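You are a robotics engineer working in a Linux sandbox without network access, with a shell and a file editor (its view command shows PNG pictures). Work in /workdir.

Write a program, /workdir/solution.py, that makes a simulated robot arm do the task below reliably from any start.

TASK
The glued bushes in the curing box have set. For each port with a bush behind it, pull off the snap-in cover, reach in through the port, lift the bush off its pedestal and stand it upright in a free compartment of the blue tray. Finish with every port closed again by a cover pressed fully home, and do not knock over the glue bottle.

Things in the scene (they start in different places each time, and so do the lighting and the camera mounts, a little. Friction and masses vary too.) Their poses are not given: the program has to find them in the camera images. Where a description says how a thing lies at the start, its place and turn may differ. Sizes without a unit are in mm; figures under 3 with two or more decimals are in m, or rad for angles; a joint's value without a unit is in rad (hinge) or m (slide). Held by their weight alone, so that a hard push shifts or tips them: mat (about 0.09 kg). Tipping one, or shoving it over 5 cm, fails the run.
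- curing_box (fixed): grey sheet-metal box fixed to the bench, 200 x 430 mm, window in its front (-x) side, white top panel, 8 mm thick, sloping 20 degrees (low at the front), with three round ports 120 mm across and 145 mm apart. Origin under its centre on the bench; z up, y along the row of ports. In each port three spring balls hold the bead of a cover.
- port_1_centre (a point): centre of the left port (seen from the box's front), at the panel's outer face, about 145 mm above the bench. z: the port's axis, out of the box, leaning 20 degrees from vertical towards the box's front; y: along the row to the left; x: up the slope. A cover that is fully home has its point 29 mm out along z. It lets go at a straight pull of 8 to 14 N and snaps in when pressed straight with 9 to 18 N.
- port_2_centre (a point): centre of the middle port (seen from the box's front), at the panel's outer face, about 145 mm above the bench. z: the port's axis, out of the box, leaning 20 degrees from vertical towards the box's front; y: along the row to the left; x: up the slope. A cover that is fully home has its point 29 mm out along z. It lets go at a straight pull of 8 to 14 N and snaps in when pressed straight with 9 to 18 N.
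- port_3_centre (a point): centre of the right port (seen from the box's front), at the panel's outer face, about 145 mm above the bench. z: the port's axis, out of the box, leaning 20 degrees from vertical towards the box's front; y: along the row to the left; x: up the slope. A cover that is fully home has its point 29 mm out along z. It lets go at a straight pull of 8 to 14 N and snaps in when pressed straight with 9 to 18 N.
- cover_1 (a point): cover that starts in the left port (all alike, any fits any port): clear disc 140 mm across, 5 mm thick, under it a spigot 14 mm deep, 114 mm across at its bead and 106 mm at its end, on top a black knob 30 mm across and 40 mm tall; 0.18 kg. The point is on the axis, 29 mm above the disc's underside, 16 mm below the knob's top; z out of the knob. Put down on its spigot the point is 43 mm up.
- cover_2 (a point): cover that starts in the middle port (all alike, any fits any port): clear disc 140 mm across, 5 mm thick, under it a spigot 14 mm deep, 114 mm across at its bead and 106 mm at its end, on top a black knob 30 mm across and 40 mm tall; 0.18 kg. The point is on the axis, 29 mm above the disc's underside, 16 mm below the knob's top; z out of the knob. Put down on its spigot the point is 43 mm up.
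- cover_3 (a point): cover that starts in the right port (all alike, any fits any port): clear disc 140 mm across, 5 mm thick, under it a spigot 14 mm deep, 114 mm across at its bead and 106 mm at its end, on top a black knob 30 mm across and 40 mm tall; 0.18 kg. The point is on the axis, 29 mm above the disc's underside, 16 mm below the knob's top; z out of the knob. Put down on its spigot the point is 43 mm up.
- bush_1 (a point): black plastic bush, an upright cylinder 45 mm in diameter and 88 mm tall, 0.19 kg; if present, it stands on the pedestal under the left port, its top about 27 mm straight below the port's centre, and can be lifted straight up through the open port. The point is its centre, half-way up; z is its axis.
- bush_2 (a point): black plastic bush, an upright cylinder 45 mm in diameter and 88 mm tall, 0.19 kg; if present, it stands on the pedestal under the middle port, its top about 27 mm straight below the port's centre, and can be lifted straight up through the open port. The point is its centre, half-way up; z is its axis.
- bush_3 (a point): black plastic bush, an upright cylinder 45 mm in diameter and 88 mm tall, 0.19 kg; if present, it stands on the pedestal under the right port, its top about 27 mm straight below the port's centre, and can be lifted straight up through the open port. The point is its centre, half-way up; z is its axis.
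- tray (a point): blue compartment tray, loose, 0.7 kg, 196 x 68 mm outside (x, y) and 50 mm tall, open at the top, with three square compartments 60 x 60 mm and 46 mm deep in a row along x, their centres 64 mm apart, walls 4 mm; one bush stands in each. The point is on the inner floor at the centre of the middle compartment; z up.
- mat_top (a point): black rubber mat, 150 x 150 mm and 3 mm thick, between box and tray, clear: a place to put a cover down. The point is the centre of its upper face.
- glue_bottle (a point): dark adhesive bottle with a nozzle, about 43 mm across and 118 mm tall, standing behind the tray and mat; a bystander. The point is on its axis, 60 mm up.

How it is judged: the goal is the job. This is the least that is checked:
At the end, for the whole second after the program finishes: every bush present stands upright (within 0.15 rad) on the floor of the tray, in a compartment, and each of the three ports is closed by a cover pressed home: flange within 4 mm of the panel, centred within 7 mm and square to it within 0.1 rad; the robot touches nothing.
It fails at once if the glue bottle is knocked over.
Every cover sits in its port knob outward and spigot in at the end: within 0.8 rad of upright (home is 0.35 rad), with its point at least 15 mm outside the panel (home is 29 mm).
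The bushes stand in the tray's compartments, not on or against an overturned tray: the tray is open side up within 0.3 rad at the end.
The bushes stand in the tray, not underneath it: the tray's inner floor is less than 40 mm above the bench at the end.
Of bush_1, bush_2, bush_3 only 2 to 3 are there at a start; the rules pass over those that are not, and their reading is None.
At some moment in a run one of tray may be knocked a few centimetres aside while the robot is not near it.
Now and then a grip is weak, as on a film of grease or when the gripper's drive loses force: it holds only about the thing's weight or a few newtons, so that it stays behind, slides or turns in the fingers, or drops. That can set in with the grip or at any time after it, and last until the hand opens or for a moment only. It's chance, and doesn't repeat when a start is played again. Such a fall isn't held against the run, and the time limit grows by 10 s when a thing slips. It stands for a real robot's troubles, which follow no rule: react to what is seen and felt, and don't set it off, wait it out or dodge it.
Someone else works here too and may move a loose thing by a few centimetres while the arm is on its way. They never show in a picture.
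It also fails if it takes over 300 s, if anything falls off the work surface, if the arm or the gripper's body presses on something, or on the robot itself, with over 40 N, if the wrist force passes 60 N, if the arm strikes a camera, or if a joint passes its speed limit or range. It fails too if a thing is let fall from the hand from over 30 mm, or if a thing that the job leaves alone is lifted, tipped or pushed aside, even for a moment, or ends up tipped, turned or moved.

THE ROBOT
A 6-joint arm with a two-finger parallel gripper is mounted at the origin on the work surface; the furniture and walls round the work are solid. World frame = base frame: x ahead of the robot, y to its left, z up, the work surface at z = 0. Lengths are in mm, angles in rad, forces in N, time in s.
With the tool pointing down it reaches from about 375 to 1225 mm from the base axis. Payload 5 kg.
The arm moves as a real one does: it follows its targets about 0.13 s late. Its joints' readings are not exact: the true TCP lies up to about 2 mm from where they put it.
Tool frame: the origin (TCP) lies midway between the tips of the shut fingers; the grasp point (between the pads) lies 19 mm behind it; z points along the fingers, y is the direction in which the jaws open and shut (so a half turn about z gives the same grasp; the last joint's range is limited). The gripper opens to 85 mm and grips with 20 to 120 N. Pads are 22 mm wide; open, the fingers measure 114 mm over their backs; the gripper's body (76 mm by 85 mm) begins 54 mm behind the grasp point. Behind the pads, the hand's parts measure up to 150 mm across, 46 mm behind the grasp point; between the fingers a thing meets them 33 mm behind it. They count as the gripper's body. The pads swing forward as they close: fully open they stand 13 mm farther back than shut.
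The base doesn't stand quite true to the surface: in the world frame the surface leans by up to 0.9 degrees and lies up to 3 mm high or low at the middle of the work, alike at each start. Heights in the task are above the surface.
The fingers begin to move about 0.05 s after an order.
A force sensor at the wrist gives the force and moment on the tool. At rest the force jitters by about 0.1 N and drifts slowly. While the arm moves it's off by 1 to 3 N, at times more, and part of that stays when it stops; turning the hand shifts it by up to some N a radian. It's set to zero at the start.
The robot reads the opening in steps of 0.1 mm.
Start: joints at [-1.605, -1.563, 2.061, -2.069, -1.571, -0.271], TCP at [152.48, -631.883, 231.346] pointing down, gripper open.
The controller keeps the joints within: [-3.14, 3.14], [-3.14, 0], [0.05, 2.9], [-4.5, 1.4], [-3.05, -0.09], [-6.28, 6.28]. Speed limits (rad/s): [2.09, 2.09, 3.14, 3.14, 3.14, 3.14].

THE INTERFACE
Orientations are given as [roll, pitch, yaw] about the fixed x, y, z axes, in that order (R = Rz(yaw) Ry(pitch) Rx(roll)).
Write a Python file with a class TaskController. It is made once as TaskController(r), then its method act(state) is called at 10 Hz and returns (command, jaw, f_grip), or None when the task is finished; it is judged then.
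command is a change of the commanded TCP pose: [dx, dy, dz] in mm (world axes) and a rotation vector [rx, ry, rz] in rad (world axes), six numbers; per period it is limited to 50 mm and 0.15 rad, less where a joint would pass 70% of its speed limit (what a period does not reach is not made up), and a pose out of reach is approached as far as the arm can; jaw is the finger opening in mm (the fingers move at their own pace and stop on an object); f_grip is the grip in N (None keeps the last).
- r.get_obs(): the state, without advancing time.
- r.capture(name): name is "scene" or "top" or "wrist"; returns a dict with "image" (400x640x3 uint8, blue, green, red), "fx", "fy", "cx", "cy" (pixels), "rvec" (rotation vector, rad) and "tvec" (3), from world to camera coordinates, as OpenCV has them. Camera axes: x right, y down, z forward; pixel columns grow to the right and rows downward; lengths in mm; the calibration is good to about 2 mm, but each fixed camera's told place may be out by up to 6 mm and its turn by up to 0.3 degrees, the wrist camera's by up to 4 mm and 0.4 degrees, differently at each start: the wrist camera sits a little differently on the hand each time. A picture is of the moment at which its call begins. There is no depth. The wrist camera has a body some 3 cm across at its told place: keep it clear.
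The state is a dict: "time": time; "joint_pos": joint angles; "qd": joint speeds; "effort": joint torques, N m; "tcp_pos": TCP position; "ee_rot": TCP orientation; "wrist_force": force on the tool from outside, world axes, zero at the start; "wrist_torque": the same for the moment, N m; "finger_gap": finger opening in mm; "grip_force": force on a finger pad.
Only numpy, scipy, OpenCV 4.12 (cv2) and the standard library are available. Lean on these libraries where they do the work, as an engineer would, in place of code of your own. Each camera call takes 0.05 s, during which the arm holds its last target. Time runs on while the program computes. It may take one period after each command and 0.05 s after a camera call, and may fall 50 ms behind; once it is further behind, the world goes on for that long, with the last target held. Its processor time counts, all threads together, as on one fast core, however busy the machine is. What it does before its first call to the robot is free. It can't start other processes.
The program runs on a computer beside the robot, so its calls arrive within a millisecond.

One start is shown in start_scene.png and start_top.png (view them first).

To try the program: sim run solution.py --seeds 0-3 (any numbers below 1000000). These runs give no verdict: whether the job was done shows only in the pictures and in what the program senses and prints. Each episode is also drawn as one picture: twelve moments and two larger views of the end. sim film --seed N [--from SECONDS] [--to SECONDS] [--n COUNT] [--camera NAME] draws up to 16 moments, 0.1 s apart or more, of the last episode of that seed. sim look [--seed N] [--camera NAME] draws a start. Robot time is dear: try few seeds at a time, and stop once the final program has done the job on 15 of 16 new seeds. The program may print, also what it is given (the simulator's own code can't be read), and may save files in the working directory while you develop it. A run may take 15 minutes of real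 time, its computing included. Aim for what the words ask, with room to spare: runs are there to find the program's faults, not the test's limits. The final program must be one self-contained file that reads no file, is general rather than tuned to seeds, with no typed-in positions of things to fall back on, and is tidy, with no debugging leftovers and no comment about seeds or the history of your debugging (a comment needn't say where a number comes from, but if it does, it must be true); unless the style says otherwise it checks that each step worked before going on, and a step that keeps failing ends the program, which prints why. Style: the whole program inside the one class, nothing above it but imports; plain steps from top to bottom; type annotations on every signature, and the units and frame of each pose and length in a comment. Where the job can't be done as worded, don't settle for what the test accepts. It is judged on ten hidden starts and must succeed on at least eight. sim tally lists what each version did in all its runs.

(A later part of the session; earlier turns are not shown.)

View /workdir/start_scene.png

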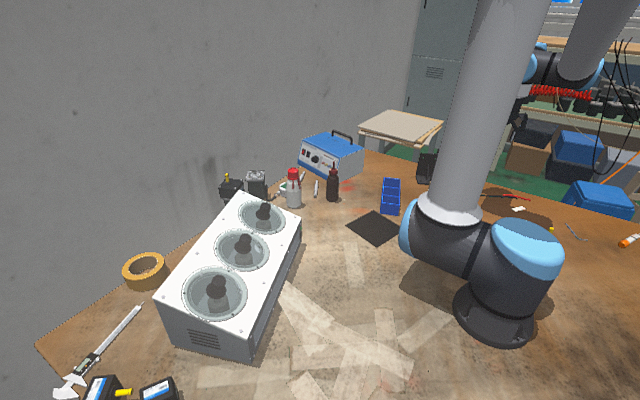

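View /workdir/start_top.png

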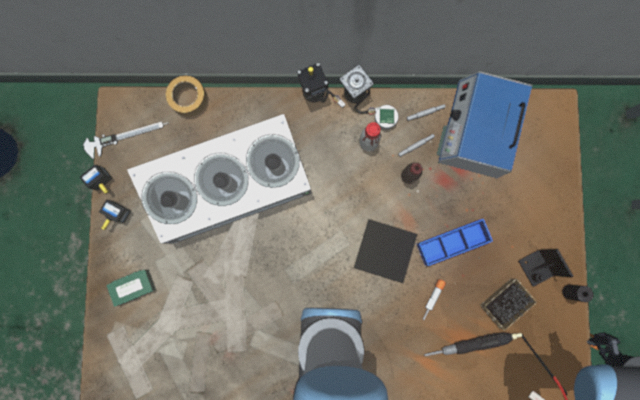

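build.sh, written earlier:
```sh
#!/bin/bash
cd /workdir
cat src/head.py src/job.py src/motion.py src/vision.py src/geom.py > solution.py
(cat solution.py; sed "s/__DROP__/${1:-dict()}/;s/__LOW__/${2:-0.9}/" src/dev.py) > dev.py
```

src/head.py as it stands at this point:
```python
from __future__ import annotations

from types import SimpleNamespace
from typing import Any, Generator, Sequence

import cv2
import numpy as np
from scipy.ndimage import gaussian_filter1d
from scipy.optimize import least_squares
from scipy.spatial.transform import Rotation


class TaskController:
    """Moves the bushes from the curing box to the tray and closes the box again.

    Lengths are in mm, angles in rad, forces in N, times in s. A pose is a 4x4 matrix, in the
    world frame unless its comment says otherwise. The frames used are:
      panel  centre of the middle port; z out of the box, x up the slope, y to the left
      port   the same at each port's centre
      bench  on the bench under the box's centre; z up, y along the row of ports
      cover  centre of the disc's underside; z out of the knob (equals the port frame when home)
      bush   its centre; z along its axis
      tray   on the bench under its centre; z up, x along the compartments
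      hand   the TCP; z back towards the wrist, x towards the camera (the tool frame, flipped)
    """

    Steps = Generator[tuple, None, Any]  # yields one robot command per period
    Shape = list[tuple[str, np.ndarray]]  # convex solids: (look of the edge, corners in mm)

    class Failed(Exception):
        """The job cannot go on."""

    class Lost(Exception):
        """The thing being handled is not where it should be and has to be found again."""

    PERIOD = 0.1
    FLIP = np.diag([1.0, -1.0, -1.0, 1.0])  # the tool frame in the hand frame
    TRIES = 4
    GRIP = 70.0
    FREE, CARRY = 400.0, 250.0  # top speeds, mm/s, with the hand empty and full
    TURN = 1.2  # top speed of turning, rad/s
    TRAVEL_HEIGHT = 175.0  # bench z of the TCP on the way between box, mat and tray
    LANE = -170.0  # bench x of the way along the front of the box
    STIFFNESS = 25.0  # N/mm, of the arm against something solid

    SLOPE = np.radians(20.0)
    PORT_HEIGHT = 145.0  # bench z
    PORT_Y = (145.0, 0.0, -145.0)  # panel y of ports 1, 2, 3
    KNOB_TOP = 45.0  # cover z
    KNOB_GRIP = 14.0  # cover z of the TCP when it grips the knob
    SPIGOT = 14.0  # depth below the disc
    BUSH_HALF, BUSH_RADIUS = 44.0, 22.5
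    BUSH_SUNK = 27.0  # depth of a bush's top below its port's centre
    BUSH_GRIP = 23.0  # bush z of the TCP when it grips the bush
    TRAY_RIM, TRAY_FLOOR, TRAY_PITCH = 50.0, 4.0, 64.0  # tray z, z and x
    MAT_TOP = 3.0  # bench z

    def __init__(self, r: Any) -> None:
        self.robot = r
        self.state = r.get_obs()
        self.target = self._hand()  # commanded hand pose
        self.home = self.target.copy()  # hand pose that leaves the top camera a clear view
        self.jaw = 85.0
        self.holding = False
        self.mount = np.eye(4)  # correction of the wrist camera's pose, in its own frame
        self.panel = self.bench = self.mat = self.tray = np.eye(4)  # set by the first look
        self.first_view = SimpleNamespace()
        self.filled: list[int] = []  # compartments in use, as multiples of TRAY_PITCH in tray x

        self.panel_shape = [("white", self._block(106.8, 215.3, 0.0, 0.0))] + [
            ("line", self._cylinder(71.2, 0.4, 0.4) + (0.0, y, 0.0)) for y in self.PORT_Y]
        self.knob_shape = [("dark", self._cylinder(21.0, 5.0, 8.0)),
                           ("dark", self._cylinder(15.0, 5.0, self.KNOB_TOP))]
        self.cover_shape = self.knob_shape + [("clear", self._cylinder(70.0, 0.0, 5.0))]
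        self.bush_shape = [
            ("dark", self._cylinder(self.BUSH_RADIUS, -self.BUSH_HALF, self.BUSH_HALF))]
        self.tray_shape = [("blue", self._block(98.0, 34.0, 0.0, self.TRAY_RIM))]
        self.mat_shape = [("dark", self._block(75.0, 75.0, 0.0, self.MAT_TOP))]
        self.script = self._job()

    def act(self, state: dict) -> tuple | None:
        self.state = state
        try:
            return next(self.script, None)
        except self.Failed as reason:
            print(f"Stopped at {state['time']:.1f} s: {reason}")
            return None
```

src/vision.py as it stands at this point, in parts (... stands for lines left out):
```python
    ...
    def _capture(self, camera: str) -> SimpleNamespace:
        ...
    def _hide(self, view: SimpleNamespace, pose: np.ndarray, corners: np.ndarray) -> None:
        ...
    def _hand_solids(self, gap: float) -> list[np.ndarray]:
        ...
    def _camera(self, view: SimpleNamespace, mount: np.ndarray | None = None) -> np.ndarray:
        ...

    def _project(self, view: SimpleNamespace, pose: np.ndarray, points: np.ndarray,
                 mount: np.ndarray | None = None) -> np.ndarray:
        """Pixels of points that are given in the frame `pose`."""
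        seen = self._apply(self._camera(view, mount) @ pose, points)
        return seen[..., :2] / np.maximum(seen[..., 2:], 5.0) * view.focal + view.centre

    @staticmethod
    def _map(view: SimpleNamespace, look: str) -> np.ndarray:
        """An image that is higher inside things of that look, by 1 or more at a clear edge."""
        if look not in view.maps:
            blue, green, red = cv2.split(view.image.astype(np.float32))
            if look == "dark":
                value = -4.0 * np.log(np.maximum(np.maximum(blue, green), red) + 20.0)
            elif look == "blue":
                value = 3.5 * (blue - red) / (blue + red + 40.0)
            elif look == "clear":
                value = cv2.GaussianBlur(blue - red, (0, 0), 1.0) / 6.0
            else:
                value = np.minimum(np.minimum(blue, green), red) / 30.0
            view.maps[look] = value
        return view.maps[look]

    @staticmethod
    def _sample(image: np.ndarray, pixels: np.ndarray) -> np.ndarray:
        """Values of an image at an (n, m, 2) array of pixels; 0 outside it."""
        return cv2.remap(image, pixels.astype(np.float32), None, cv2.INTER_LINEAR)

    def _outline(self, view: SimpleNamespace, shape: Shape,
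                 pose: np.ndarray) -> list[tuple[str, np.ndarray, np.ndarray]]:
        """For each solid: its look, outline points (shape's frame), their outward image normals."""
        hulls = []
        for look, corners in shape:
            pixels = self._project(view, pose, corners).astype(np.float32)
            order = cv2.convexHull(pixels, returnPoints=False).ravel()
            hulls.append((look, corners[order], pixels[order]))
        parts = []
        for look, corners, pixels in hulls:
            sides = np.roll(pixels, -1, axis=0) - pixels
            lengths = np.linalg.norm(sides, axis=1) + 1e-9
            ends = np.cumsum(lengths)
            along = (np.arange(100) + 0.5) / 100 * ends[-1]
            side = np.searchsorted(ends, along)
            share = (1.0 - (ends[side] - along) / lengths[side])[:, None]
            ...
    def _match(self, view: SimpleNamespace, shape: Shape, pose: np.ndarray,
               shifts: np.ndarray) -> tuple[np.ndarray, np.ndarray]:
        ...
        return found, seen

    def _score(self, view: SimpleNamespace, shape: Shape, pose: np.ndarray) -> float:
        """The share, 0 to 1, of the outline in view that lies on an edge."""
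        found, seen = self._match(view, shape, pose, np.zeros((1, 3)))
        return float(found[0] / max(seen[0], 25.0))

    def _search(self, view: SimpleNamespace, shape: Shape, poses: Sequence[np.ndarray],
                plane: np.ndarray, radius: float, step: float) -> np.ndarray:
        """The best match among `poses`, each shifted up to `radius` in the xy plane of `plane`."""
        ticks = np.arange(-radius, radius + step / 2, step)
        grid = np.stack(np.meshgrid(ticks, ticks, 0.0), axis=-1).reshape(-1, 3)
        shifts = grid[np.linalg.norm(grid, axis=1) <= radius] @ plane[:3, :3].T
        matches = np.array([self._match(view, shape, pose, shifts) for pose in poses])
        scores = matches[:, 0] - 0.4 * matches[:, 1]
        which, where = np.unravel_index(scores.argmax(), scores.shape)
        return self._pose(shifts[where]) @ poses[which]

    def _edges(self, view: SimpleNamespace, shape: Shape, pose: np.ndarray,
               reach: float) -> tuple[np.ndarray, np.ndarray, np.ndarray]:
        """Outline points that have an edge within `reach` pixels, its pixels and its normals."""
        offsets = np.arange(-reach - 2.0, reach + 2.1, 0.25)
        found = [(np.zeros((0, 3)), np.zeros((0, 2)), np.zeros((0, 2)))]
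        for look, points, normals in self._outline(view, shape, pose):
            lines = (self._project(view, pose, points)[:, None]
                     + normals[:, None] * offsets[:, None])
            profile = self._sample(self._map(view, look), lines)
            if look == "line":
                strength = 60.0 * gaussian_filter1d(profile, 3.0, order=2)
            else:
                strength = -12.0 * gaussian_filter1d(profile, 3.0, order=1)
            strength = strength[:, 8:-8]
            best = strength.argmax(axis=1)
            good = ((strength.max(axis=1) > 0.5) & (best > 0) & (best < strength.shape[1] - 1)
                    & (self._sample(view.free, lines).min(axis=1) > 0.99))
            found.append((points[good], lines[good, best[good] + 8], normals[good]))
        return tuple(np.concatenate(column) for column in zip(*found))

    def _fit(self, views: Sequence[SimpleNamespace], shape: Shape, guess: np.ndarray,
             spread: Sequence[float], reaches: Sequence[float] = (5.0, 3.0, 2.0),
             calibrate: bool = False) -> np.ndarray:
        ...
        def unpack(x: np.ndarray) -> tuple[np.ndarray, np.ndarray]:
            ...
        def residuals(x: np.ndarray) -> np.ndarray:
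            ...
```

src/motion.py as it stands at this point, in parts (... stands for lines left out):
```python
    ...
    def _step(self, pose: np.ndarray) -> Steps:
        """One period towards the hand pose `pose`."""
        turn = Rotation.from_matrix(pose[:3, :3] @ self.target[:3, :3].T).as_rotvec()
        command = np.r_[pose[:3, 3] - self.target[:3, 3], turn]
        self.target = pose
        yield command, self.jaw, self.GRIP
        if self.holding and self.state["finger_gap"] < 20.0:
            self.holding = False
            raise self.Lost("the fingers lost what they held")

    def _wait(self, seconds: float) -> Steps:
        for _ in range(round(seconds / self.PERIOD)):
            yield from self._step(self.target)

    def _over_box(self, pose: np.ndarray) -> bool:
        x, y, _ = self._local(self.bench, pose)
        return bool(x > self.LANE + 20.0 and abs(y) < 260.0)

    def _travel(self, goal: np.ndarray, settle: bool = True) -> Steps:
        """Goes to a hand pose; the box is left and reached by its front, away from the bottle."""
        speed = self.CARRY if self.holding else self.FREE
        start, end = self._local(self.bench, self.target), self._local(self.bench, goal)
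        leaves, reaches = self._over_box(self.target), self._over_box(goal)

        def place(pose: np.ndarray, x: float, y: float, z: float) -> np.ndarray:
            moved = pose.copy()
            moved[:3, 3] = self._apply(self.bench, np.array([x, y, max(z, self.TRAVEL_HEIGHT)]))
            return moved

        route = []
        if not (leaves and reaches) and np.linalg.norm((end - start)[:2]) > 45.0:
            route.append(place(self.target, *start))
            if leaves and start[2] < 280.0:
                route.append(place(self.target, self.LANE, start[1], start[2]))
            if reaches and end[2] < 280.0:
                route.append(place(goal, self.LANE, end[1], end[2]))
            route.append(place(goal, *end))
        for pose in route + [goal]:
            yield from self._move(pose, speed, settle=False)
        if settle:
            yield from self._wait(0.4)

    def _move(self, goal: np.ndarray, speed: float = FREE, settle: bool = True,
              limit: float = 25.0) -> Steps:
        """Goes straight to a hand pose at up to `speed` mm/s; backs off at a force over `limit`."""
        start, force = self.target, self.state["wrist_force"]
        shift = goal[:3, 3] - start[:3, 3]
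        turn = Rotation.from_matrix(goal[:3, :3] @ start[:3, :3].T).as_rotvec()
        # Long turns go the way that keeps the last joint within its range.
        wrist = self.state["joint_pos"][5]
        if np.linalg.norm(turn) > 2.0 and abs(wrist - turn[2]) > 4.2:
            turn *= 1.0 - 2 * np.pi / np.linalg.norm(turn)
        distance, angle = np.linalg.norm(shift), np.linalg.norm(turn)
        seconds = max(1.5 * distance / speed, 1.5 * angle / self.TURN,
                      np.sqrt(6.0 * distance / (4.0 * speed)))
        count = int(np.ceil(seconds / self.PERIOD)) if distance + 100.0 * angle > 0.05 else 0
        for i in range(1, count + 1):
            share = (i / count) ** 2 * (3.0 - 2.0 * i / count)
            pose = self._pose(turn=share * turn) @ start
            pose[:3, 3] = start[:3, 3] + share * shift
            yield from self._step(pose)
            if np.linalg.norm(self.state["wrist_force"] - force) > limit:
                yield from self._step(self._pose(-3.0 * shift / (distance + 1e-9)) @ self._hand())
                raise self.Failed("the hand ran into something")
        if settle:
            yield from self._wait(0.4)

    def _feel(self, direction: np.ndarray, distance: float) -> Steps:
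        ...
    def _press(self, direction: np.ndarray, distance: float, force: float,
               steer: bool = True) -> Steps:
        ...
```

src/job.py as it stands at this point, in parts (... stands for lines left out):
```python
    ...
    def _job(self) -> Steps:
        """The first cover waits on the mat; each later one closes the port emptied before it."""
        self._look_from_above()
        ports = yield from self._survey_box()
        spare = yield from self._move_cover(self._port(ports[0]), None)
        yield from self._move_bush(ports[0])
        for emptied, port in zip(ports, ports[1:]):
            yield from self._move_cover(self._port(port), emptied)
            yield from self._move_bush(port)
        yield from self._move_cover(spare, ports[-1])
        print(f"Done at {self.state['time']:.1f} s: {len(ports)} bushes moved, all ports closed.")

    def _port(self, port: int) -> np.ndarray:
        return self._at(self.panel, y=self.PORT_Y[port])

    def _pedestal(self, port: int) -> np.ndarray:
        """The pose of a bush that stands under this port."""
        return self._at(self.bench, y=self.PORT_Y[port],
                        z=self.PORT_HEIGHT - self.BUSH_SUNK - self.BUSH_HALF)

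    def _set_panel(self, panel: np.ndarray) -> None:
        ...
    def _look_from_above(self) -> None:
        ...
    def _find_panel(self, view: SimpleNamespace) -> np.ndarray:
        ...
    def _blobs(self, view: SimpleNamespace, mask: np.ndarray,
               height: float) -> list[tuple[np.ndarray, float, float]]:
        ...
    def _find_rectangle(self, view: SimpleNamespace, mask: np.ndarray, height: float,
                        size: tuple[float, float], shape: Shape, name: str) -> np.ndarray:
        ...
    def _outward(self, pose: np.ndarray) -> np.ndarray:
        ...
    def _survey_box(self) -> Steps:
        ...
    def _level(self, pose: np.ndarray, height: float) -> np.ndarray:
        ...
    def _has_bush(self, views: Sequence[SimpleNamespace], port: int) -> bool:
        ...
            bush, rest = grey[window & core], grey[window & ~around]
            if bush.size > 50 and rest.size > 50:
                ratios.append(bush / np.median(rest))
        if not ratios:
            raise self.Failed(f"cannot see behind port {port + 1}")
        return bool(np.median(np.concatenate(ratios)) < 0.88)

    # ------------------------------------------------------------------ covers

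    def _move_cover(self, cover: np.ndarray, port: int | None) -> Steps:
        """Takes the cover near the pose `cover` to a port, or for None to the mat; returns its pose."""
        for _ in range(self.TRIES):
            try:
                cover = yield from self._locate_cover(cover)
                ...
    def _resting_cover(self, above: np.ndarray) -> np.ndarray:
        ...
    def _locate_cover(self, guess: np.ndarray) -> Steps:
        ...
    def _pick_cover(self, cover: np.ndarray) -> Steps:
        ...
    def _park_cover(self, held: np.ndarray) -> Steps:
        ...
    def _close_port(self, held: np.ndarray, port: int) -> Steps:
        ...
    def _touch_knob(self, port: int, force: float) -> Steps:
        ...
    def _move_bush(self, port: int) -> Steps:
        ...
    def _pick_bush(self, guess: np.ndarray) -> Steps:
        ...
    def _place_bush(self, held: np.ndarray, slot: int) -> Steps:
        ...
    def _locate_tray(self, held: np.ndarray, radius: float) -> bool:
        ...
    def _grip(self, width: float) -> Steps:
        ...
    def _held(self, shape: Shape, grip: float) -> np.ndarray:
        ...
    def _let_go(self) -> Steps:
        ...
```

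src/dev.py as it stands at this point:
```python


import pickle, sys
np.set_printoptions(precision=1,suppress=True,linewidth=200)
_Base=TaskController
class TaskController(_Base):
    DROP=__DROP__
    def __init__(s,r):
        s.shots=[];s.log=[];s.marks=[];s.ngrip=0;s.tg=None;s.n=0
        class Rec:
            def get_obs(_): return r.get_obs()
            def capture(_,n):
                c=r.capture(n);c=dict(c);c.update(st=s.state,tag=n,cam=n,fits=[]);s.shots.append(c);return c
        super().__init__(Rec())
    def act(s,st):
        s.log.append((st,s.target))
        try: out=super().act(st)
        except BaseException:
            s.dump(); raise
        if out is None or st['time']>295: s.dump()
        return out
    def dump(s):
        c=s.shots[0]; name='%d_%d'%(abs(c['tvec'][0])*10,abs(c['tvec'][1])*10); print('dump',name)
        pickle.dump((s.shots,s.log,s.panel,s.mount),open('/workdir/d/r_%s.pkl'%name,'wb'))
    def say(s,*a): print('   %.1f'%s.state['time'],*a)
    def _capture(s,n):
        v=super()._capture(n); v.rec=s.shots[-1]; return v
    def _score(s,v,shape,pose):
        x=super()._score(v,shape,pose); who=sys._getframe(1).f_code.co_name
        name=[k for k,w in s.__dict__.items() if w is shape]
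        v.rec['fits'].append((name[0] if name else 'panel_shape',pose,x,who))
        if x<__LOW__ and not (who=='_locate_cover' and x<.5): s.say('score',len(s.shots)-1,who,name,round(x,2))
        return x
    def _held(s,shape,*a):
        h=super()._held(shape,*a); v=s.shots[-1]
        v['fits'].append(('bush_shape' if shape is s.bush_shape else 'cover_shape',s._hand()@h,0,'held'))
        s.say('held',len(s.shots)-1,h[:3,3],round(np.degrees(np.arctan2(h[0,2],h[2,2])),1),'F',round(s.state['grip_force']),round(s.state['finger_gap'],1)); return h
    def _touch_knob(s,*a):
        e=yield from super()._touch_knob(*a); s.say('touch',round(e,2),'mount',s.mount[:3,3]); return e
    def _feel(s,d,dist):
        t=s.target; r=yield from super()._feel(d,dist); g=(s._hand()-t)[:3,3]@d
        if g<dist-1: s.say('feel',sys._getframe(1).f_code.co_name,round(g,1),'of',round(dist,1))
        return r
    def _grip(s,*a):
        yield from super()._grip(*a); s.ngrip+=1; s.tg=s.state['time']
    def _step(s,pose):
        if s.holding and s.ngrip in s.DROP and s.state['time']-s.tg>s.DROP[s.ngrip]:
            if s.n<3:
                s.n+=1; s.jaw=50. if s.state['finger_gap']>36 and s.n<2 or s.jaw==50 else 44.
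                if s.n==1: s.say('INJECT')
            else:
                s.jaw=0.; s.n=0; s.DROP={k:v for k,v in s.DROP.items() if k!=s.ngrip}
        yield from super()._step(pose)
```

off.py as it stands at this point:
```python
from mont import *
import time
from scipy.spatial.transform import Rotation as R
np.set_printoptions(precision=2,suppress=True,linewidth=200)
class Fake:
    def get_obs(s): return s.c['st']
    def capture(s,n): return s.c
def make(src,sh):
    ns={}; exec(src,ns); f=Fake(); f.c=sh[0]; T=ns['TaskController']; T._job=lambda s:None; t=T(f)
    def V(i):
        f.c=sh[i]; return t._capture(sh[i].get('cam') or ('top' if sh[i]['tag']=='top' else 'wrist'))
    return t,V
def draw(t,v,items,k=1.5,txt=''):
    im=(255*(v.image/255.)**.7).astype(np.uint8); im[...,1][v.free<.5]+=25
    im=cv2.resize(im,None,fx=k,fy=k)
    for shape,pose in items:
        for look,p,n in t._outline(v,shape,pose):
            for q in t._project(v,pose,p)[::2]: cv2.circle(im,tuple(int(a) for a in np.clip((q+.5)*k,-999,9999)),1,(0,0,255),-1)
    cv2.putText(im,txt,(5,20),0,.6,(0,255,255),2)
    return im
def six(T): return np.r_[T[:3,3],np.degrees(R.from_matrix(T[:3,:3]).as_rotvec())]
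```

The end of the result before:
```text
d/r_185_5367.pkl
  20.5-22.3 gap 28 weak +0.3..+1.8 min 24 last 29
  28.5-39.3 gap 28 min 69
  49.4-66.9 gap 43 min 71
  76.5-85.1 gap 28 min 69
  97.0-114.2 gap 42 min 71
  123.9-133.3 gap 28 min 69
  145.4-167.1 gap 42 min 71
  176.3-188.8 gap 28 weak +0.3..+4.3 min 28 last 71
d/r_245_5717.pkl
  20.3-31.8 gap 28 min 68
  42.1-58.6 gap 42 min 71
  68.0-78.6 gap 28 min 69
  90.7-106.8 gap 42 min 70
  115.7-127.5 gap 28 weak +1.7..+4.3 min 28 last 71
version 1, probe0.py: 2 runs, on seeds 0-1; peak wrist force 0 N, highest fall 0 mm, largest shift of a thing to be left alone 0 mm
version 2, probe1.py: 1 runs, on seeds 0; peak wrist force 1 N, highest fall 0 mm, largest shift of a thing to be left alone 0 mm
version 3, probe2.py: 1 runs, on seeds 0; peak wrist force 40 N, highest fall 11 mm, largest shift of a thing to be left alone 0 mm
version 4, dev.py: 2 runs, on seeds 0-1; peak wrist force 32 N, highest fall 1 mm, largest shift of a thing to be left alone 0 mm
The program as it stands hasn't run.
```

```bash
cd /workdir; python3 - <<'E'
import re
def rep(s,a,b):
    assert s.count(a)==1,(a,s.count(a)); return s.replace(a,b)
def between(s,a,b,new):
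    i=s.index(a); j=s.index(b,i) if b else len(s); return s[:i]+new+s[j:]
s=open('src/head.py').read()
s=rep(s,"    GRIP = 70.0\n","    GRIP, TIGHT = 60.0, 120.0  # grip force: usual, and once a grip has weakened\n")
s=rep(s,"400.0, 250.0","450.0, 250.0")
s=rep(s,"    LANE =","    NEAREST = 400.0  # distance from the base axis that a way keeps if its ends do\n    LANE =")
s=rep(s,"        self.holding = False\n","        self.force = self.GRIP\n        self.held: np.ndarray | None = None  # pose, in the hand frame, of the thing gripped\n")
s=rep(s,"TRIES = 4","TRIES = 6")
s=rep(s,"BUSH_GRIP = 23.0","BUSH_GRIP = 24.0")
open('src/head.py','w').write(s)

s=open('src/vision.py').read()
s=between(s,"    def _search","    def _edges",'''    @staticmethod
    def _grid(plane: np.ndarray, radius: float, step: float) -> np.ndarray:
        """Shifts (world axes) of up to `radius` in the xy plane of the frame `plane`."""
        ticks = np.arange(-(radius // step), radius // step + 1) * step
        grid = np.stack(np.meshgrid(ticks, ticks, 0.0), axis=-1).reshape(-1, 3)
        return grid[np.linalg.norm(grid, axis=1) <= radius] @ plane[:3, :3].T

    def _search(self, view: SimpleNamespace, shape: Shape, poses: Sequence[np.ndarray],
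                shifts: np.ndarray) -> np.ndarray:
        """Of all `poses` at all `shifts` (world axes), the one that the picture bears out best."""
        matches = np.array([self._match(view, shape, pose, shifts) for pose in poses])
        evidence = matches[:, 0] - 0.4 * matches[:, 1]
        which, where = np.unravel_index(evidence.argmax(), evidence.shape)
        return self._pose(shifts[where]) @ poses[which]

''')
open('src/vision.py','w').write(s)

s=open('src/motion.py').read()
s=between(s,"        yield command,","    def _wait",'''        yield command, self.jaw, self.force
        if self.held is not None:
            if self.state["finger_gap"] < 20.0:
                self.held = None
                raise self.Lost("the fingers lost what they held")
            if self.state["grip_force"] < 0.7 * self.GRIP:
                self.force = self.TIGHT

''')
s=rep(s,"self.CARRY if self.holding else self.FREE","self.FREE if self.held is None else self.CARRY")
s=rep(s,'''        for i in range(1, count + 1):''','''        nearest = min(self.NEAREST, np.hypot(*start[:2, 3]), np.hypot(*goal[:2, 3]))
        for i in range(1, count + 1):''')
s=rep(s,'''share * shift
''','''share * shift
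            pose[:2, 3] *= max(1.0, nearest / np.hypot(*pose[:2, 3]))
''')
s=re.sub(r"        print\('PRESS.*\n","",s)
open('src/motion.py','w').write(s)

s=open('src/job.py').read()
s=between(s,"    # ------------------------------------------------------------------ covers",None,'''    def _scan(self, shape: Shape, poses: Sequence[np.ndarray]) -> Steps:
        """Looks with the top camera for a dark thing that was not there at the start.

        `poses` are the ways it may lie, given above the bench's origin. Returns up to three
        poses, the likeliest first.
        """
        yield from self._travel(self.home)
        view = self._capture("top")
        now, before = (cv2.blur(v.image.max(axis=2), (3, 3)).astype(np.float32)
                       for v in (view, self.first_view))
        before *= np.median(now / (before + 1.0))
        changed = cv2.morphologyEx((abs(now - before) > 25).astype(np.uint8), cv2.MORPH_OPEN,
                                   np.ones((3, 3), np.uint8))
        likely = cv2.dilate(changed, np.ones((15, 15), np.uint8)) * (now < 0.65 * np.median(now))
        self.tray = self._search(view, self.tray_shape, [self.tray], self._grid(self.bench, 70.0, 3.0))
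        found = []
        everywhere = self._grid(self.bench, 800.0, 4.0)
        for pose in poses:
            points = pose[:3, 3] + everywhere
            pixels = self._project(view, np.eye(4), points).round().astype(int)
            pixels = np.clip(pixels, 0, np.array(now.shape[::-1]) - 1)
            keep = likely[pixels[:, 1], pixels[:, 0]] > 0
            for slot in self.filled:
                stands = self._at(self.tray, x=slot * self.TRAY_PITCH)
                keep &= np.linalg.norm(points[:, :2] - stands[:2, 3], axis=1) > 30.0
            shifts = everywhere[keep][:5000]
            if len(shifts):
                hits, seen = self._match(view, shape, pose, shifts)
                scores = hits / np.maximum(seen, 50.0)
                found += [(scores[i], self._pose(shifts[i]) @ pose)
                          for i in np.argsort(-scores)[:60] if scores[i] > 0.5]
        best: list[np.ndarray] = []
        for _, pose in sorted(found, key=lambda item: -item[0]):
            if all(np.linalg.norm((pose - other)[:2, 3]) > 60.0 for other in best):
                best.append(pose)
        return best[:3]

    # ------------------------------------------------------------------ covers

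    def _move_cover(self, cover: np.ndarray, port: int | None) -> Steps:
        """Takes the cover near the pose `cover` to a port, or for None to the mat; returns its pose."""
        for _ in range(self.TRIES):
            try:
                cover = yield from self._find_cover(cover)
                yield from self._pick_cover(cover)
                if port is None:
                    return (yield from self._park_cover())
                yield from self._close_port(port)
                return self._port(port)
            except self.Lost as reason:
                print(f"{self.state['time']:.1f} s: {reason}")
                cover = self._resting_cover(self._hand())
                yield from self._let_go()
        raise self.Failed("a cover could not be moved")

    def _resting_cover(self, above: np.ndarray) -> np.ndarray:
        """The pose of a cover that lies straight below `above`, on the panel or on the bench."""
        x, y, _ = self._local(self.bench, above)
        if abs(x) < 100.0 and abs(y) < 215.0:
            return self._at(self.panel, x / np.cos(self.SLOPE), y, 5.0)
        return self._at(self.bench, x, y, self.SPIGOT, yaw=np.pi if self._by_box(above) else 0.0)

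    def _find_cover(self, guess: np.ndarray) -> Steps:
        """Returns the pose of the cover being handled: near `guess`, or wherever it has fallen."""
        cover = yield from self._locate_cover(guess)
        if cover is not None:
            return cover
        poses = [self._at(self.bench, z=z) for z in (self.SPIGOT, self.PORT_HEIGHT)]
        for guess in (yield from self._scan(self.knob_shape, poses)):
            cover = yield from self._locate_cover(self._resting_cover(guess))
            if cover is not None:
                return cover
        raise self.Failed("the cover is nowhere to be seen with its knob up")

    def _locate_cover(self, guess: np.ndarray) -> Steps:
        """Returns the pose of a cover within some centimetres of `guess`, or None.

        Covers that close a port for good or wait on the mat are passed over.
        """
        self.jaw = 60.0
        yield from self._travel(self._at(guess, x=-25.0, z=110.0))
        view = self._capture("wrist")
        shifts = self._grid(guess, 90.0, 2.5)
        for other in self.settled:
            shifts = shifts[np.linalg.norm((guess - other)[:2, 3] + shifts[:, :2], axis=1) > 50.0]
        cover = self._search(view, self.cover_shape, [guess], shifts)
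        cover = self._fit([view], self.cover_shape, cover, (5, 5, 5, 0.1, 0.1, 0))
        if self._score(view, self.knob_shape, cover) < 0.6:
            return None
        for port in range(3):
            if np.linalg.norm(self._local(self._port(port), cover)) < 15.0 \\
                    and self._score(view, self.knob_shape, self._port(port)) > 0.85:
                return self._port(port)
        x, y, z = self._local(self.bench, cover)
        if abs(z - self.SPIGOT) < 7.0 and cover[:3, 2] @ self.bench[:3, 2] > np.cos(0.08):
            return self._level(cover, z)

        # It lies askew: a second picture from the side shows how.
        yield from self._move(self._at(guess, *self._local(guess, cover)[:2], 120.0, yaw=1.2))
        views = [view, self._capture("wrist")]
        cover = self._fit(views, self.cover_shape, cover, (10, 10, 15, 0.3, 0.3, 0),
                          (14.0, 10.0, 6.0, 4.0, 3.0, 2.0))
        seen = min(self._score(view, self.knob_shape, cover) for view in views) > 0.75
        return cover if seen else None

    def _pick_cover(self, cover: np.ndarray) -> Steps:
        """Grips the knob and pulls straight."""
        yield from self._move(self._at(cover, z=self.KNOB_TOP + 15.0))
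        if self._score(self._capture("wrist"), self.knob_shape, cover) < 0.6:
            raise self.Lost("the cover has moved")
        yield from self._move(self._at(cover, z=self.KNOB_GRIP + 10.0), 80.0)
        yield from self._feel(-cover[:3, 2], 10.0)
        if self._local(cover, self._hand())[2] > self.KNOB_GRIP + 9.0:
            raise self.Lost("the fingers ran into the cover")
        yield from self._grip(cover, self.knob_shape, 30.0, 18.0 * cover[:3, 2])
        yield from self._move(self._at(self.target, z=15.0), self.CARRY, settle=False)

    def _park_cover(self) -> Steps:
        """Puts the cover in the hand on the mat; returns its pose."""
        x, y, _ = self._local(self.bench, self.mat)
        yield from self._travel(self._at(self.bench, x, y, self.TRAVEL_HEIGHT))
        view = self._check_held(self.knob_shape)
        mat = self._search(view, self.mat_shape,
                           [self._at(self.mat, yaw=a) for a in np.arange(-0.3, 0.31, 0.06)],
                           self._grid(self.bench, 60.0, 4.0))
        if self._score(view, self.mat_shape, mat) > 0.5:
            self.mat = mat

        # A little off the mat's centre, on the side away from the tray.
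        centre = self._local(self.bench, self.mat)
        away = centre - self._local(self.bench, self.tray)
        x, y, _ = centre + 12.0 * away / np.linalg.norm(away)
        spot = self._at(self.bench, x, y, self.MAT_TOP + self.SPIGOT)
        yield from self._move(self._bringing(self._at(spot, z=45.0)), self.CARRY)
        self._check_held(self.knob_shape)
        yield from self._move(self._bringing(self._at(spot, z=10.0)), 80.0)
        yield from self._feel(-spot[:3, 2], 20.0)
        yield from self._let_go()
        cover = yield from self._locate_cover(spot)
        if cover is None:
            raise self.Lost("the cover is not on the mat")
        return cover

    def _close_port(self, port: int) -> Steps:
        """Presses the cover in the hand into a port and checks that it is home."""
        home = self._port(port)
        if self._over_box(self.target) and abs(self._local(home, self.target)[1]) > 190.0:
            clear = self.KNOB_TOP + self.SPIGOT + 20.0  # the cover's panel z for passing a knob
            x, y, _ = self._local(self.panel, self.target @ self.held)
            for pose in (self._at(self.panel, x, y, clear), self._at(home, z=clear)):
                yield from self._move(self._bringing(pose), self.CARRY, settle=False)
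        yield from self._travel(self._bringing(self._at(home, z=33.0)))
        self._check_held(self.knob_shape)
        yield from self._move(self._bringing(self._at(home, z=self.SPIGOT + 4.0)), 80.0)
        yield from self._press(-home[:3, 2], self.SPIGOT + 16.0, 20.0)
        yield from self._let_go()

        yield from self._move(self._at(home, x=-10.0, z=85.0))
        view = self._capture("wrist")
        cover = self._fit([view], self.knob_shape, home, (5, 5, 0, 0, 0, 0), (8.0, 5.0, 3.0))
        if self._score(view, self.knob_shape, cover) < 0.7 \\
                or np.linalg.norm(self._local(home, cover)) > 5.0:
            raise self.Lost("the cover is not in the middle of its port")
        if abs((yield from self._touch_knob(port, 22.0))) > 3.0:
            raise self.Lost("the cover is not home")

    def _touch_knob(self, port: int, force: float) -> Steps:
        """Presses on a knob with shut fingers; returns how far it stands above home, along port z."""
        home = self._port(port)
        self.jaw = 0.0
        yield from self._travel(self._at(home, z=self.KNOB_TOP + 25.0), settle=False)
        yield from self._move(self._at(home, z=self.KNOB_TOP + 10.0), 80.0)
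        yield from self._press(-home[:3, 2], 20.0, force, steer=False)
        error = self._local(home, self._hand())[2] - self.KNOB_TOP
        yield from self._move(self._at(home, z=self.KNOB_TOP + 35.0), settle=False, limit=45.0)
        return float(error)

    # ------------------------------------------------------------------ bushes

    def _move_bush(self, port: int) -> Steps:
        """Takes the bush behind an open port to a free compartment."""
        bush = self._pedestal(port)
        for _ in range(self.TRIES):
            try:
                bush = yield from self._find_bush(bush)
                slot = self._slot_of(bush)
                if slot is not None:
                    self.filled.append(slot)
                    return
                if not self._upright(bush):
                    bush = yield from self._stand_up(bush)
                    bush = yield from self._find_bush(bush)
                if self._upright(bush):
                    yield from self._pick_bush(bush)
                    yield from self._place_bush()
                    return
            except self.Lost as reason:
                print(f"{self.state['time']:.1f} s: {reason}")
                if np.linalg.norm(self._local(bush, self._hand())[:2]) > 50.0:
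                    x, y, _ = self._local(self.bench, self._hand())
                    bush = self._at(self.bench, x, y, self.BUSH_HALF)
                yield from self._let_go()
        raise self.Failed(f"the bush from port {port + 1} could not be moved")

    def _upright(self, bush: np.ndarray) -> bool:
        return bool(abs(bush[:3, 2] @ self.bench[:3, 2]) > np.cos(0.25))

    def _slot_of(self, bush: np.ndarray) -> int | None:
        """The compartment on whose floor the bush stands, if any."""
        x, y, z = self._local(self.tray, bush)
        slot = round(x / self.TRAY_PITCH)
        stands = self._upright(bush) and z < self.TRAY_FLOOR + self.BUSH_HALF + 10.0
        return slot if stands and abs(slot) <= 1 and abs(y) < 20.0 else None

    def _bush_poses(self, x: float, y: float, step: float) -> list[np.ndarray]:
        """The ways a bush may rest at bench x, y: upright, or lying on the bench or on the tray."""
        return [self._at(self.bench, x, y, self.BUSH_HALF)] + [
            self._at(self.bench, x, y, base + self.BUSH_RADIUS, yaw, np.pi / 2)
            for base in (0.0, self.TRAY_RIM) for yaw in np.arange(0.0, np.pi, step)]

    def _find_bush(self, guess: np.ndarray) -> Steps:
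        """Returns the pose of the bush being handled: near `guess`, or wherever it has fallen."""
        self.jaw = 54.0
        x, y, _ = self._local(self.bench, guess)
        if abs(x) < 100.0 and abs(y) < 215.0:
            pedestal = self._pedestal(int(np.argmin(abs(np.array(self.PORT_Y) - y))))
            yield from self._travel(self._at(pedestal, x=-30.0, z=140.0))
            view = self._capture("wrist")
            bush = self._search(view, self.bush_shape, [pedestal], self._grid(pedestal, 10.0, 1.0))
            bush = self._fit([view], self.bush_shape, bush, (2, 2, 0, 0, 0, 0), (3.0, 2.0))
            if self._score(view, self.bush_shape, bush) > 0.55:
                return bush
        else:
            bush = yield from self._locate_bush(guess)
            if bush is not None:
                return bush
        for guess in (yield from self._scan(self.bush_shape, self._bush_poses(0.0, 0.0, 0.26))):
            bush = yield from self._locate_bush(guess)
            if bush is not None:
                return bush
        raise self.Failed("the bush is nowhere to be seen")

    def _locate_bush(self, guess: np.ndarray) -> Steps:
        """Returns the pose of a loose bush within some centimetres of `guess`, or None."""
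        x, y, _ = self._local(self.bench, guess)
        above = self._at(self.bench, x, y, 210.0)
        yield from self._travel(above)
        views = [self._capture("wrist")]
        shifts = self._grid(self.bench, 60.0, 4.0)
        for other in self.settled + [self._at(self.tray, x=s * self.TRAY_PITCH) for s in self.filled]:
            shifts = shifts[np.linalg.norm((above - other)[:2, 3] + shifts[:, :2], axis=1) > 30.0]
        bush = self._search(views[0], self.bush_shape, self._bush_poses(x, y, 0.2), shifts)
        spread = (10, 10, 10, 0.2, 0.2, 0)
        bush = self._fit(views, self.bush_shape, bush, spread, (8.0, 5.0, 3.0))
        if self._score(views[0], self.bush_shape, bush) < 0.6:
            return None
        x, y, _ = self._local(self.bench, bush)
        yield from self._move(self._at(self.bench, x, y, 210.0, yaw=1.3))
        views.append(self._capture("wrist"))
        bush = self._fit(views, self.bush_shape, bush, spread, (16.0, 12.0, 8.0, 5.0, 3.0, 2.0))
        if min(self._score(view, self.bush_shape, bush) for view in views) < 0.7:
            return None
        if not self._upright(bush):
            return bush
        self._locate_tray(views[0], 70.0)
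        return self._at(self.bench, *self._local(self.bench, bush),
                        yaw=np.pi if self._by_box(bush) else 0.0)

    def _stand_up(self, bush: np.ndarray) -> Steps:
        """Stands a lying bush upright in front of the box; returns its pose.

        The hand grips it leaning 45 degrees one way and sets it down leaning 45 degrees the other.
        Where there is no room to lean, the bush is first laid down in front of the box.
        """
        x, y = self.LANE - 15.0, 40.0  # in the bench frame
        if not any(self._room_to_lean(end) for end in self._ends(bush)):
            end = max(self._ends(bush), key=lambda end: self._local(self.bench, self._at(end, z=1.0))[0])
            yield from self._pick_lying(end, self._at(end, x=-12.0, pitch=np.pi / 2))
            yield from self._set_down(self._at(self.bench, x, y, self.BUSH_RADIUS, np.pi / 2, -np.pi / 2))
            bush = yield from self._find_bush(self._at(self.bench, x, y))
            if self._upright(bush):
                return bush
        ends = [end for end in self._ends(bush) if self._room_to_lean(end)]
        if not ends:
            raise self.Lost("the bush has rolled away")
        end = ends[0]
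        yield from self._pick_lying(end, self._at(self._at(end, z=15.0, pitch=np.pi / 4), z=-12.0))
        side = np.sign(end[:3, 2] @ self.bench[:3, 1])
        spot = self._at(self.bench, x, y, self.BUSH_HALF, yaw=-side * np.pi / 2)
        yield from self._set_down(spot)
        return spot

    def _ends(self, bush: np.ndarray) -> list[np.ndarray]:
        """The two poses of a lying bush that have x upward."""
        axis = bush[:3, 2]
        across = np.cross(axis, self.bench[:3, 2])
        across /= np.linalg.norm(across)
        end = bush.copy()
        end[:3, :3] = np.c_[np.cross(across, axis), across, axis]
        return [end, end @ self.FLIP]

    def _room_to_lean(self, end: np.ndarray) -> bool:
        """Whether the hand can lean out along the z of a lying bush: only in front of the box."""
        poses = (end, self._at(end, z=180.0))
        places = np.array([self._local(self.bench, pose) for pose in poses])
        return bool(places[:, 0].max() < self.LANE + 5.0 and abs(places[:, 1]).max() < 300.0
                    and min(np.hypot(*pose[:2, 3]) for pose in poses) > 350.0)

    def _pick_lying(self, bush: np.ndarray, hand: np.ndarray) -> Steps:
        """Grips a lying bush with the hand at the pose `hand` and lifts it."""
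        up = self.bench[:3, 2]
        self.jaw = 58.0
        yield from self._travel(self._pose(160.0 * up) @ hand, settle=False)
        yield from self._move(self._pose(42.0 * up) @ hand)
        yield from self._feel(-up, 42.0)
        if (self._hand() - hand)[:3, 3] @ up > 8.0:
            raise self.Lost("there is no room for the fingers beside the bush")
        yield from self._grip(bush, None, 2 * self.BUSH_RADIUS, 8.0 * up)
        yield from self._move(self._pose(90.0 * up) @ self.target, self.CARRY, settle=False)

    def _set_down(self, spot: np.ndarray) -> Steps:
        """Puts the bush in the hand on the bench, at the pose `spot`."""
        up = self.bench[:3, 2]
        yield from self._travel(self._bringing(self._pose(70.0 * up) @ spot), settle=False)
        yield from self._move(self._bringing(self._pose(12.0 * up) @ spot), 80.0)
        yield from self._feel(-up, 22.0)
        yield from self._let_go()

    def _pick_bush(self, bush: np.ndarray) -> Steps:
        """Grips an upright bush by its top and lifts it clear."""
        self.jaw = 54.0
        yield from self._move(self._at(bush, z=90.0), settle=False)
        yield from self._move(self._at(bush, z=self.BUSH_HALF + 1.0), 100.0)
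        yield from self._feel(-bush[:3, 2], self.BUSH_HALF + 1.0 - self.BUSH_GRIP)
        if self._local(bush, self._hand())[2] > self.BUSH_GRIP + 8.0:
            raise self.Lost("the fingers ran into something on the way to the bush")
        yield from self._grip(bush, None, 2 * self.BUSH_RADIUS, 4.0 * bush[:3, 2])
        yield from self._move(self._at(self.target, z=116.0), 150.0)
        self._check_held(self.bush_shape)

    def _place_bush(self) -> Steps:
        """Stands the bush in the hand in a free compartment and checks it."""
        slot = next(slot for slot in (0, 1, -1) if slot not in self.filled)
        # The hand is turned so that the camera looks past the bush at the nearer end of the tray.
        yaw = np.pi if slot < 0 else 0.0
        standing = self.TRAY_FLOOR + self.BUSH_HALF  # this and the next two: the bush's tray z
        over_bushes = standing + 2 * self.BUSH_HALF + 22.0
        over_rim = self.TRAY_RIM + self.BUSH_HALF + 12.0

        def spot(height: float) -> np.ndarray:
            return self._at(self.tray, x=slot * self.TRAY_PITCH, z=height, yaw=yaw)

        for _ in range(self.TRIES):
            yield from self._travel(self._bringing(self._at(self.tray, z=over_bushes, yaw=yaw)))
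            if not self._locate_tray(self._check_held(self.bush_shape), 70.0):
                yield from self._scan(self.tray_shape, [])
                continue
            for height in (over_bushes, over_rim):
                yield from self._move(self._bringing(spot(height)), 150.0)
                if not self._locate_tray(self._look_past(self.bush_shape), 6.0):
                    break
            else:
                yield from self._move(self._bringing(spot(over_rim)), 60.0, settle=False)
                yield from self._feel(-self.tray[:3, 2], over_rim - standing + 8.0)
                if self._local(self.tray, self._hand() @ self.held)[2] < standing + 28.0:
                    break
            print(f"{self.state['time']:.1f} s: the tray is not where it was seen")
            rise = over_bushes - self._local(self.tray, self.target @ self.held)[2]
            yield from self._move(self._at(self.target, z=rise), 150.0, settle=False)
        else:
            raise self.Failed("the bush could not be brought into its compartment")
        yield from self._let_go()

        yield from self._move(self._at(spot(160.0), x=-25.0))
        view = self._capture("wrist")
        bush = self._search(view, self.bush_shape, [spot(standing)], self._grid(self.tray, 10.0, 1.0))
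        if self._score(view, self.bush_shape, bush) < 0.6:
            raise self.Lost("the bush does not stand in its compartment")
        self.filled.append(slot)

    def _locate_tray(self, view: SimpleNamespace, radius: float) -> bool:
        """Updates the tray's pose if the picture shows it within `radius` of where it was."""
        turns = np.arange(-(radius // 10), radius // 10 + 1) * 0.06
        tray = self._search(view, self.tray_shape, [self._at(self.tray, yaw=a) for a in turns],
                            self._grid(self.bench, radius, 3.0 if radius > 20.0 else 1.0))
        tray = self._fit([view], self.tray_shape, tray, (4, 4, 0, 0, 0, 0.04))
        if self._score(view, self.tray_shape, tray) < 0.65:
            return False
        self.tray = tray
        return True

    # ------------------------------------------------------------------ the hand

    def _grip(self, thing: np.ndarray, shape: Shape | None, width: float, lift: np.ndarray) -> Steps:
        """Grips the thing at the pose `thing` and tries the grip with a small `lift` (world axes).

        A grip that weakens, or in which the camera sees `shape` slide, is given up at once.
        """
        self.jaw, self.force = 0.0, self.GRIP
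        yield from self._wait(0.5)
        if abs(self.state["finger_gap"] - width) > 5.0:
            raise self.Lost("the fingers missed their grip")
        start = self.target
        self.held = np.linalg.inv(start) @ thing
        self.held[1, 3] = 0.0  # the jaws centre it
        yield from self._move(self._pose(lift) @ start, 25.0, settle=shape is not None)
        if shape is not None:
            self._check_held(shape)
        if self.force > self.GRIP:
            yield from self._feel(-lift / np.linalg.norm(lift), np.linalg.norm(lift))
            raise self.Lost("the grip is weak")

    def _look_past(self, shape: Shape) -> SimpleNamespace:
        """A wrist picture with the thing in the hand left out."""
        view = self._capture("wrist")
        self._hide_held(view, shape)
        return view

    def _hide_held(self, view: SimpleNamespace, shape: Shape) -> None:
        for _, corners in shape:
            self._hide(view, view.hand @ self.held, 1.1 * corners)

    def _check_held(self, shape: Shape) -> SimpleNamespace:
        """Measures anew how the thing sits in the fingers if it has shifted there, and tightens.

        Returns the wrist picture with the thing left out.
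        """
        view = self._capture("wrist")
        before = self._score(view, shape, view.hand @ self.held)
        if before < 0.85:
            pads = self._pose((0, 0, 14.0))
            poses = [view.hand @ self._at(pads, pitch=a) @ np.linalg.inv(pads) @ self.held
                     for a in np.arange(-0.4, 0.41, 0.08)]
            slides = np.array([(0.3 * x * z, 0.0, -z) for z in np.arange(0.0, 27.0, 1.5)
                               for x in (-1, 0, 1)]) @ view.hand[:3, :3].T
            pose = self._search(view, shape, poses, slides)
            pose = self._fit([view], shape, pose, (1, 0, 2, 0, 0.03, 0), (3.0, 2.0))
            if self._score(view, shape, pose) > max(before + 0.2, 0.75):
                self.held = np.linalg.inv(view.hand) @ pose
                self.force = self.TIGHT
        self._hide_held(view, shape)
        return view

    def _bringing(self, pose: np.ndarray) -> np.ndarray:
        """The hand pose that brings the thing in the hand to `pose`."""
        return pose @ np.linalg.inv(self.held)

    def _let_go(self) -> Steps:
        """Opens the fingers and draws the hand back."""
        self.held, self.jaw, self.force = None, 56.0, self.GRIP
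        yield from self._wait(0.4)
        yield from self._move(self._at(self.target, z=45.0), 150.0, settle=False)

''')
s=between(s,"        spare = yield","        print(f\"Done",'''        self.settled = [self._port(port) for port in range(3)]
        spare = yield from self._move_cover(self._take(ports[0]), None)
        self.settled.append(spare)
        yield from self._move_bush(ports[0])
        for emptied, port in zip(ports, ports[1:]):
            self.settled.append((yield from self._move_cover(self._take(port), emptied)))
            yield from self._move_bush(port)
        self.settled = [cover for cover in self.settled if cover is not spare]
        yield from self._move_cover(spare, ports[-1])
''')
s=rep(s,"    def _pedestal",'''    def _take(self, port: int) -> np.ndarray:
        """Strikes this port's cover from the settled ones and returns its pose."""
        cover = self._port(port)
        self.settled = [other for other in self.settled if not np.allclose(other, cover)]
        return cover

    def _pedestal''')
open('src/job.py','w').write(s)
s=open('src/motion.py').read()
s=rep(s,"    def _travel",'''    def _by_box(self, pose: np.ndarray) -> bool:
        """Whether the wrist camera has to be turned away from the box to grip something here."""
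        x, y, _ = self._local(self.bench, pose)
        return bool(x > -230.0 and abs(y) < 260.0)

    def _travel''')
open('src/motion.py','w').write(s)
s=open('src/head.py').read()
s=rep(s,"        self.filled:","        self.settled: list[np.ndarray] = []  # poses of the covers that are not being handled\n        self.filled:")
open('src/head.py','w').write(s)

s=open('src/dev.py').read()
s=between(s,"    def _held","    def _touch",'''    def _check_held(s,shape):
        o=s.held; v=super()._check_held(shape); h=s.held
        if h is not o: s.say('SHIFT',len(s.shots)-1,o[:3,3],h[:3,3],round(np.degrees(np.arctan2(h[0,2],h[2,2])),1))
        return v
    def _scan(s,*a):
        r=yield from super()._scan(*a); s.say('scan',len(s.shots)-1,[(s._local(s.bench,p),p[2,2].round(1)) for p in r]); return r
    def _locate_bush(s,*a):
        p=yield from super()._locate_bush(*a); s.say('bush',len(s.shots)-1,None if p is None else (s._local(s.bench,p),s.bench[:3,:3].T@p[:3,2]*100)); return p
    def _locate_cover(s,*a):
        p=yield from super()._locate_cover(*a)
        if p is None or not any(np.allclose(p,s._port(k)) for k in range(3)): s.say('cover',len(s.shots)-1,None if p is None else (s._local(s.bench,p),s.bench[:3,:3].T@p[:3,2]*100))
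        return p
''')
s=between(s,"    def _step",None,'''    def _step(s,pose):
        if s.held is not None and s.ngrip in s.DROP and s.state['time']-s.tg>s.DROP[s.ngrip]:
            s.n+=1
            if s.n==1: s.jaw=s.state['finger_gap']+4; s.say('INJECT',s._local(s.bench,s._hand()))
            if s.n==3: s.jaw=0.; s.n=0; s.DROP={k:v for k,v in s.DROP.items() if k!=s.ngrip}
        f=s.force
        yield from super()._step(pose)
        if s.force>f: s.say('weak',round(s.state['grip_force']))
''')
s=s.replace("s.ngrip+=1; s.tg=s.state['time']","s.ngrip+=1; s.tg=s.state['time']").replace("        yield from super()._grip(*a); s.ngrip","        s.tg=1e9\n        yield from super()._grip(*a); s.ngrip")
s=s.replace("not (who=='_locate_cover' and x<.5)","who!='_find_rectangle'")
open('src/dev.py','w').write(s)
E
sed -i 's/im\[...,1\]\[v.free<.5\]+=25/im[v.free<.5]=im[v.free<.5]*np.array([.85,1,.85])/' off.py
./build.sh "{1:2.2,3:3.2}" 0.85; time sim run dev.py --seeds 2-5
```

```text
seed 2: stopped at 43.74 s: the force at the wrist passed 60 N (43.74 s, 0.23 s of it while the program computed)
  peaks (forces smoothed over 0.04 s; joint_speed as a share of its limit): {'wrist_N': 65.5, 'joint_speed': 0.43}; upsets: ['tray was moved 19 mm at 30.3 s']
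  printed:
    Bushes behind ports [2, 3]
       14.4 touch 2.22 mount [-0.1  3.8 -2.1]
       22.9 INJECT [-198.1 -134.8  177.9]
       23.0 weak 0
    23.3 s: the fingers lost what they held
       28.8 cover 8 (array([-225.6, -212.5,   14.7]), array([  0.,  -0., 100.]))
seed 3: stopped at 53.98 s: the force at the wrist passed 60 N (53.98 s, 0.34 s of it while the program computed)
  peaks (forces smoothed over 0.04 s; joint_speed as a share of its limit): {'wrist_N': 60.17, 'joint_speed': 0.39}; upsets: ['tray knocked at 41.7 s', 'tray was moved 25 mm at 48.6 s']
  printed:
    Bushes behind ports [1, 2, 3]
       14.6 touch 2.23 mount [-1.   1.5 -4.2]
       23.1 INJECT [-189.8   39.2  184.6]
       23.2 weak 0
    23.5 s: the fingers lost what they held
       29.5 cover 8 (array([-170.7,   -2.3,   12.3]), array([  0.,  -0., 100.]))
       35.1 score 10 _check_held ['knob_shape'] 0.75
       35.1 SHIFT 10 [ -0.   0. -14.] [ -0.9  -0.  -20.6] -4.8
    36.9 s: the grip is weak
       38.9 cover 11 (array([-171.1,   -2.9,   11.9]), array([  0.,  -0., 100.]))
       50.1 score 14 _park_cover ['mat_shape'] 0.84
seed 4: stopped at 80.38 s: the arm or the gripper's body pressed on something with over 40 N (gripper body on curing_box_c31) (80.38 s, 1.01 s of it while the program computed)
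  peaks (forces smoothed over 0.04 s; joint_speed as a share of its limit): {'wrist_N': 54.68, 'joint_speed': 0.55}
  printed:
    Bushes behind ports [2, 3]
       14.5 touch 2.22 mount [-0.9 -0.1 -0.2]
       23.0 INJECT [-207.3 -107.   181.4]
       23.1 weak 0
    23.4 s: the fingers lost what they held
       25.5 cover 8 (array([-171.4, -130. ,   12.8]), array([ -0.,  -0., 100.]))
       26.8 score 9 _pick_cover ['knob_shape'] 0.85
       31.3 score 10 _check_held ['knob_shape'] 0.78
       31.3 SHIFT 10 [ -0.   0. -14.] [ -0.5  -0.  -20.5] -4.8
    33.1 s: the grip is weak
       38.6 cover 11 (array([-170.6, -131.1,   13.5]), array([ -0.,  -0., 100.]))
       53.6 feel _park_cover 11.8 of 20.0
       55.6 cover 16 (array([-230.9, -198.9,   15.1]), array([ -0.,  -0., 100.]))
       66.3 INJECT [-179.6  -21.2  215.6]
       66.5 weak 0
    66.8 s: the fingers lost what they held
       69.0 score 19 _locate_bush ['bush_shape'] 0.53
       69.0 bush 19 None
       72.2 scan 20 [(array([-148. ,  -64. ,   22.5]), np.float64(-0.0)), (array([-236., -196.,   44.]), np.float64(1.0)), (array([-316., -176.,   44.]), np.float64(1.0))]
       78.3 bush 22 (array([-145.5,  -70.3,   18. ]), array([-65.8,  75.3,  -2.3]))
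seed 5: ran (170.5 s, 2.95 s of it while the program computed)
  peaks (forces smoothed over 0.04 s; joint_speed as a share of its limit): {'wrist_N': 41.38, 'joint_speed': 0.6}; upsets: ['tray knocked at 24.4 s']
  printed:
    Bushes behind ports [2, 3]
       14.6 touch 2.13 mount [ 0.  -1.5 -2.3]
       23.2 INJECT [-204.6 -100.7  182.1]
       23.3 weak 0
    23.6 s: the fingers lost what they held
       25.7 cover 8 (array([-170.3, -123. ,   11.6]), array([  0.,   0., 100.]))
       38.0 feel _park_cover 14.0 of 20.0
       40.0 cover 13 (array([-238. , -202.4,   13.6]), array([  0.,   0., 100.]))
       50.6 INJECT [-178.2  -20.4  216.3]
       50.7 weak 0
    51.1 s: the fingers lost what they held
       53.2 score 16 _locate_bush ['bush_shape'] 0.39
       53.2 bush 16 None
       56.5 scan 17 [(array([-240. ,    8. ,   22.5]), np.float64(0.0)), (array([-312., -244.,   44.]), np.float64(1.0)), (array([-216., -280.,   44.]), np.float64(1.0))]
       62.5 bush 19 (array([-242.5,    3.2,   15.6]), array([-78.4,  62.1,   1.2]))
       76.6 feel _set_down 14.7 of 22.0
       82.3 bush 21 (array([-193.2,   32.4,   15.7]), array([ 0.1, 99.9, -4.5]))
       98.6 feel _set_down 20.9 of 22.0
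       102.3 score 22 _locate_bush ['bush_shape'] 0.85
       104.6 score 23 <genexpr> ['bush_shape'] 0.61
       104.6 score 23 <genexpr> ['bush_shape'] 0.55
       104.6 bush 23 None
       108.8 scan 24 [(array([-188.,   32.,   44.]), np.float64(1.0)), (array([-620. ,   -4. ,   72.5]), np.float64(0.0)), (array([-312., -244.,   44.]), np.float64(1.0))]
       114.9 score 26 _locate_tray ['tray_shape'] 0.62
       114.9 bush 26 (array([-189.3,   25.6,   39.2]), array([  0.,   0., 100.]))
       119.3 feel _pick_bush 1.8 of 21.0
    119.3 s: the fingers ran into something on the way to the bush
       127.1 score 28 _locate_tray ['tray_shape'] 0.67
       127.1 bush 28 (array([-190.2,   27. ,   38.9]), array([  0.,   0., 100.]))
       131.5 feel _pick_bush 1.6 of 21.0
    131.5 s: the fingers ran into something on the way to the bush
       139.3 score 30 _locate_tray ['tray_shape'] 0.68
       139.3 bush 30 (array([-189.1,   25.5,   38.5]), array([  0.,   0., 100.]))
       143.6 feel _pick_bush 1.2 of 21.0
    143.6 s: the fingers ran into something on the way to the bush
       151.4 score 32 _locate_tray ['tray_shape'] 0.68
       151.4 bush 32 (array([-190.2,   26.9,   38.8]), array([  0.,   0., 100.]))
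       155.8 feel _pick_bush 1.6 of 21.0
    155.8 s: the fingers ran into something on the way to the bush
       163.7 score 34 _locate_tray ['tray_shape'] 0.67
       163.7 bush 34 (array([-190.2,   26.9,   38.9]), array([  0.,   0., 100.]))
       168.1 feel _pick_bush 1.7 of 21.0
    168.1 s: the fingers ran into something on the way to the bush
    Stopped at 169.2 s: the bush from port 2 could not be moved
    dump 212_5612
seed 2 drawn, picture: /workdir/pics/film_10_2.png
seed 3 drawn, picture: /workdir/pics/film_10_3.png
seed 4 drawn, picture: /workdir/pics/film_10_4.png
seed 5 drawn, picture: /workdir/pics/film_10_5.png
4 run

real	7m43.169s
user	0m0.047s
sys	0m0.030s
```

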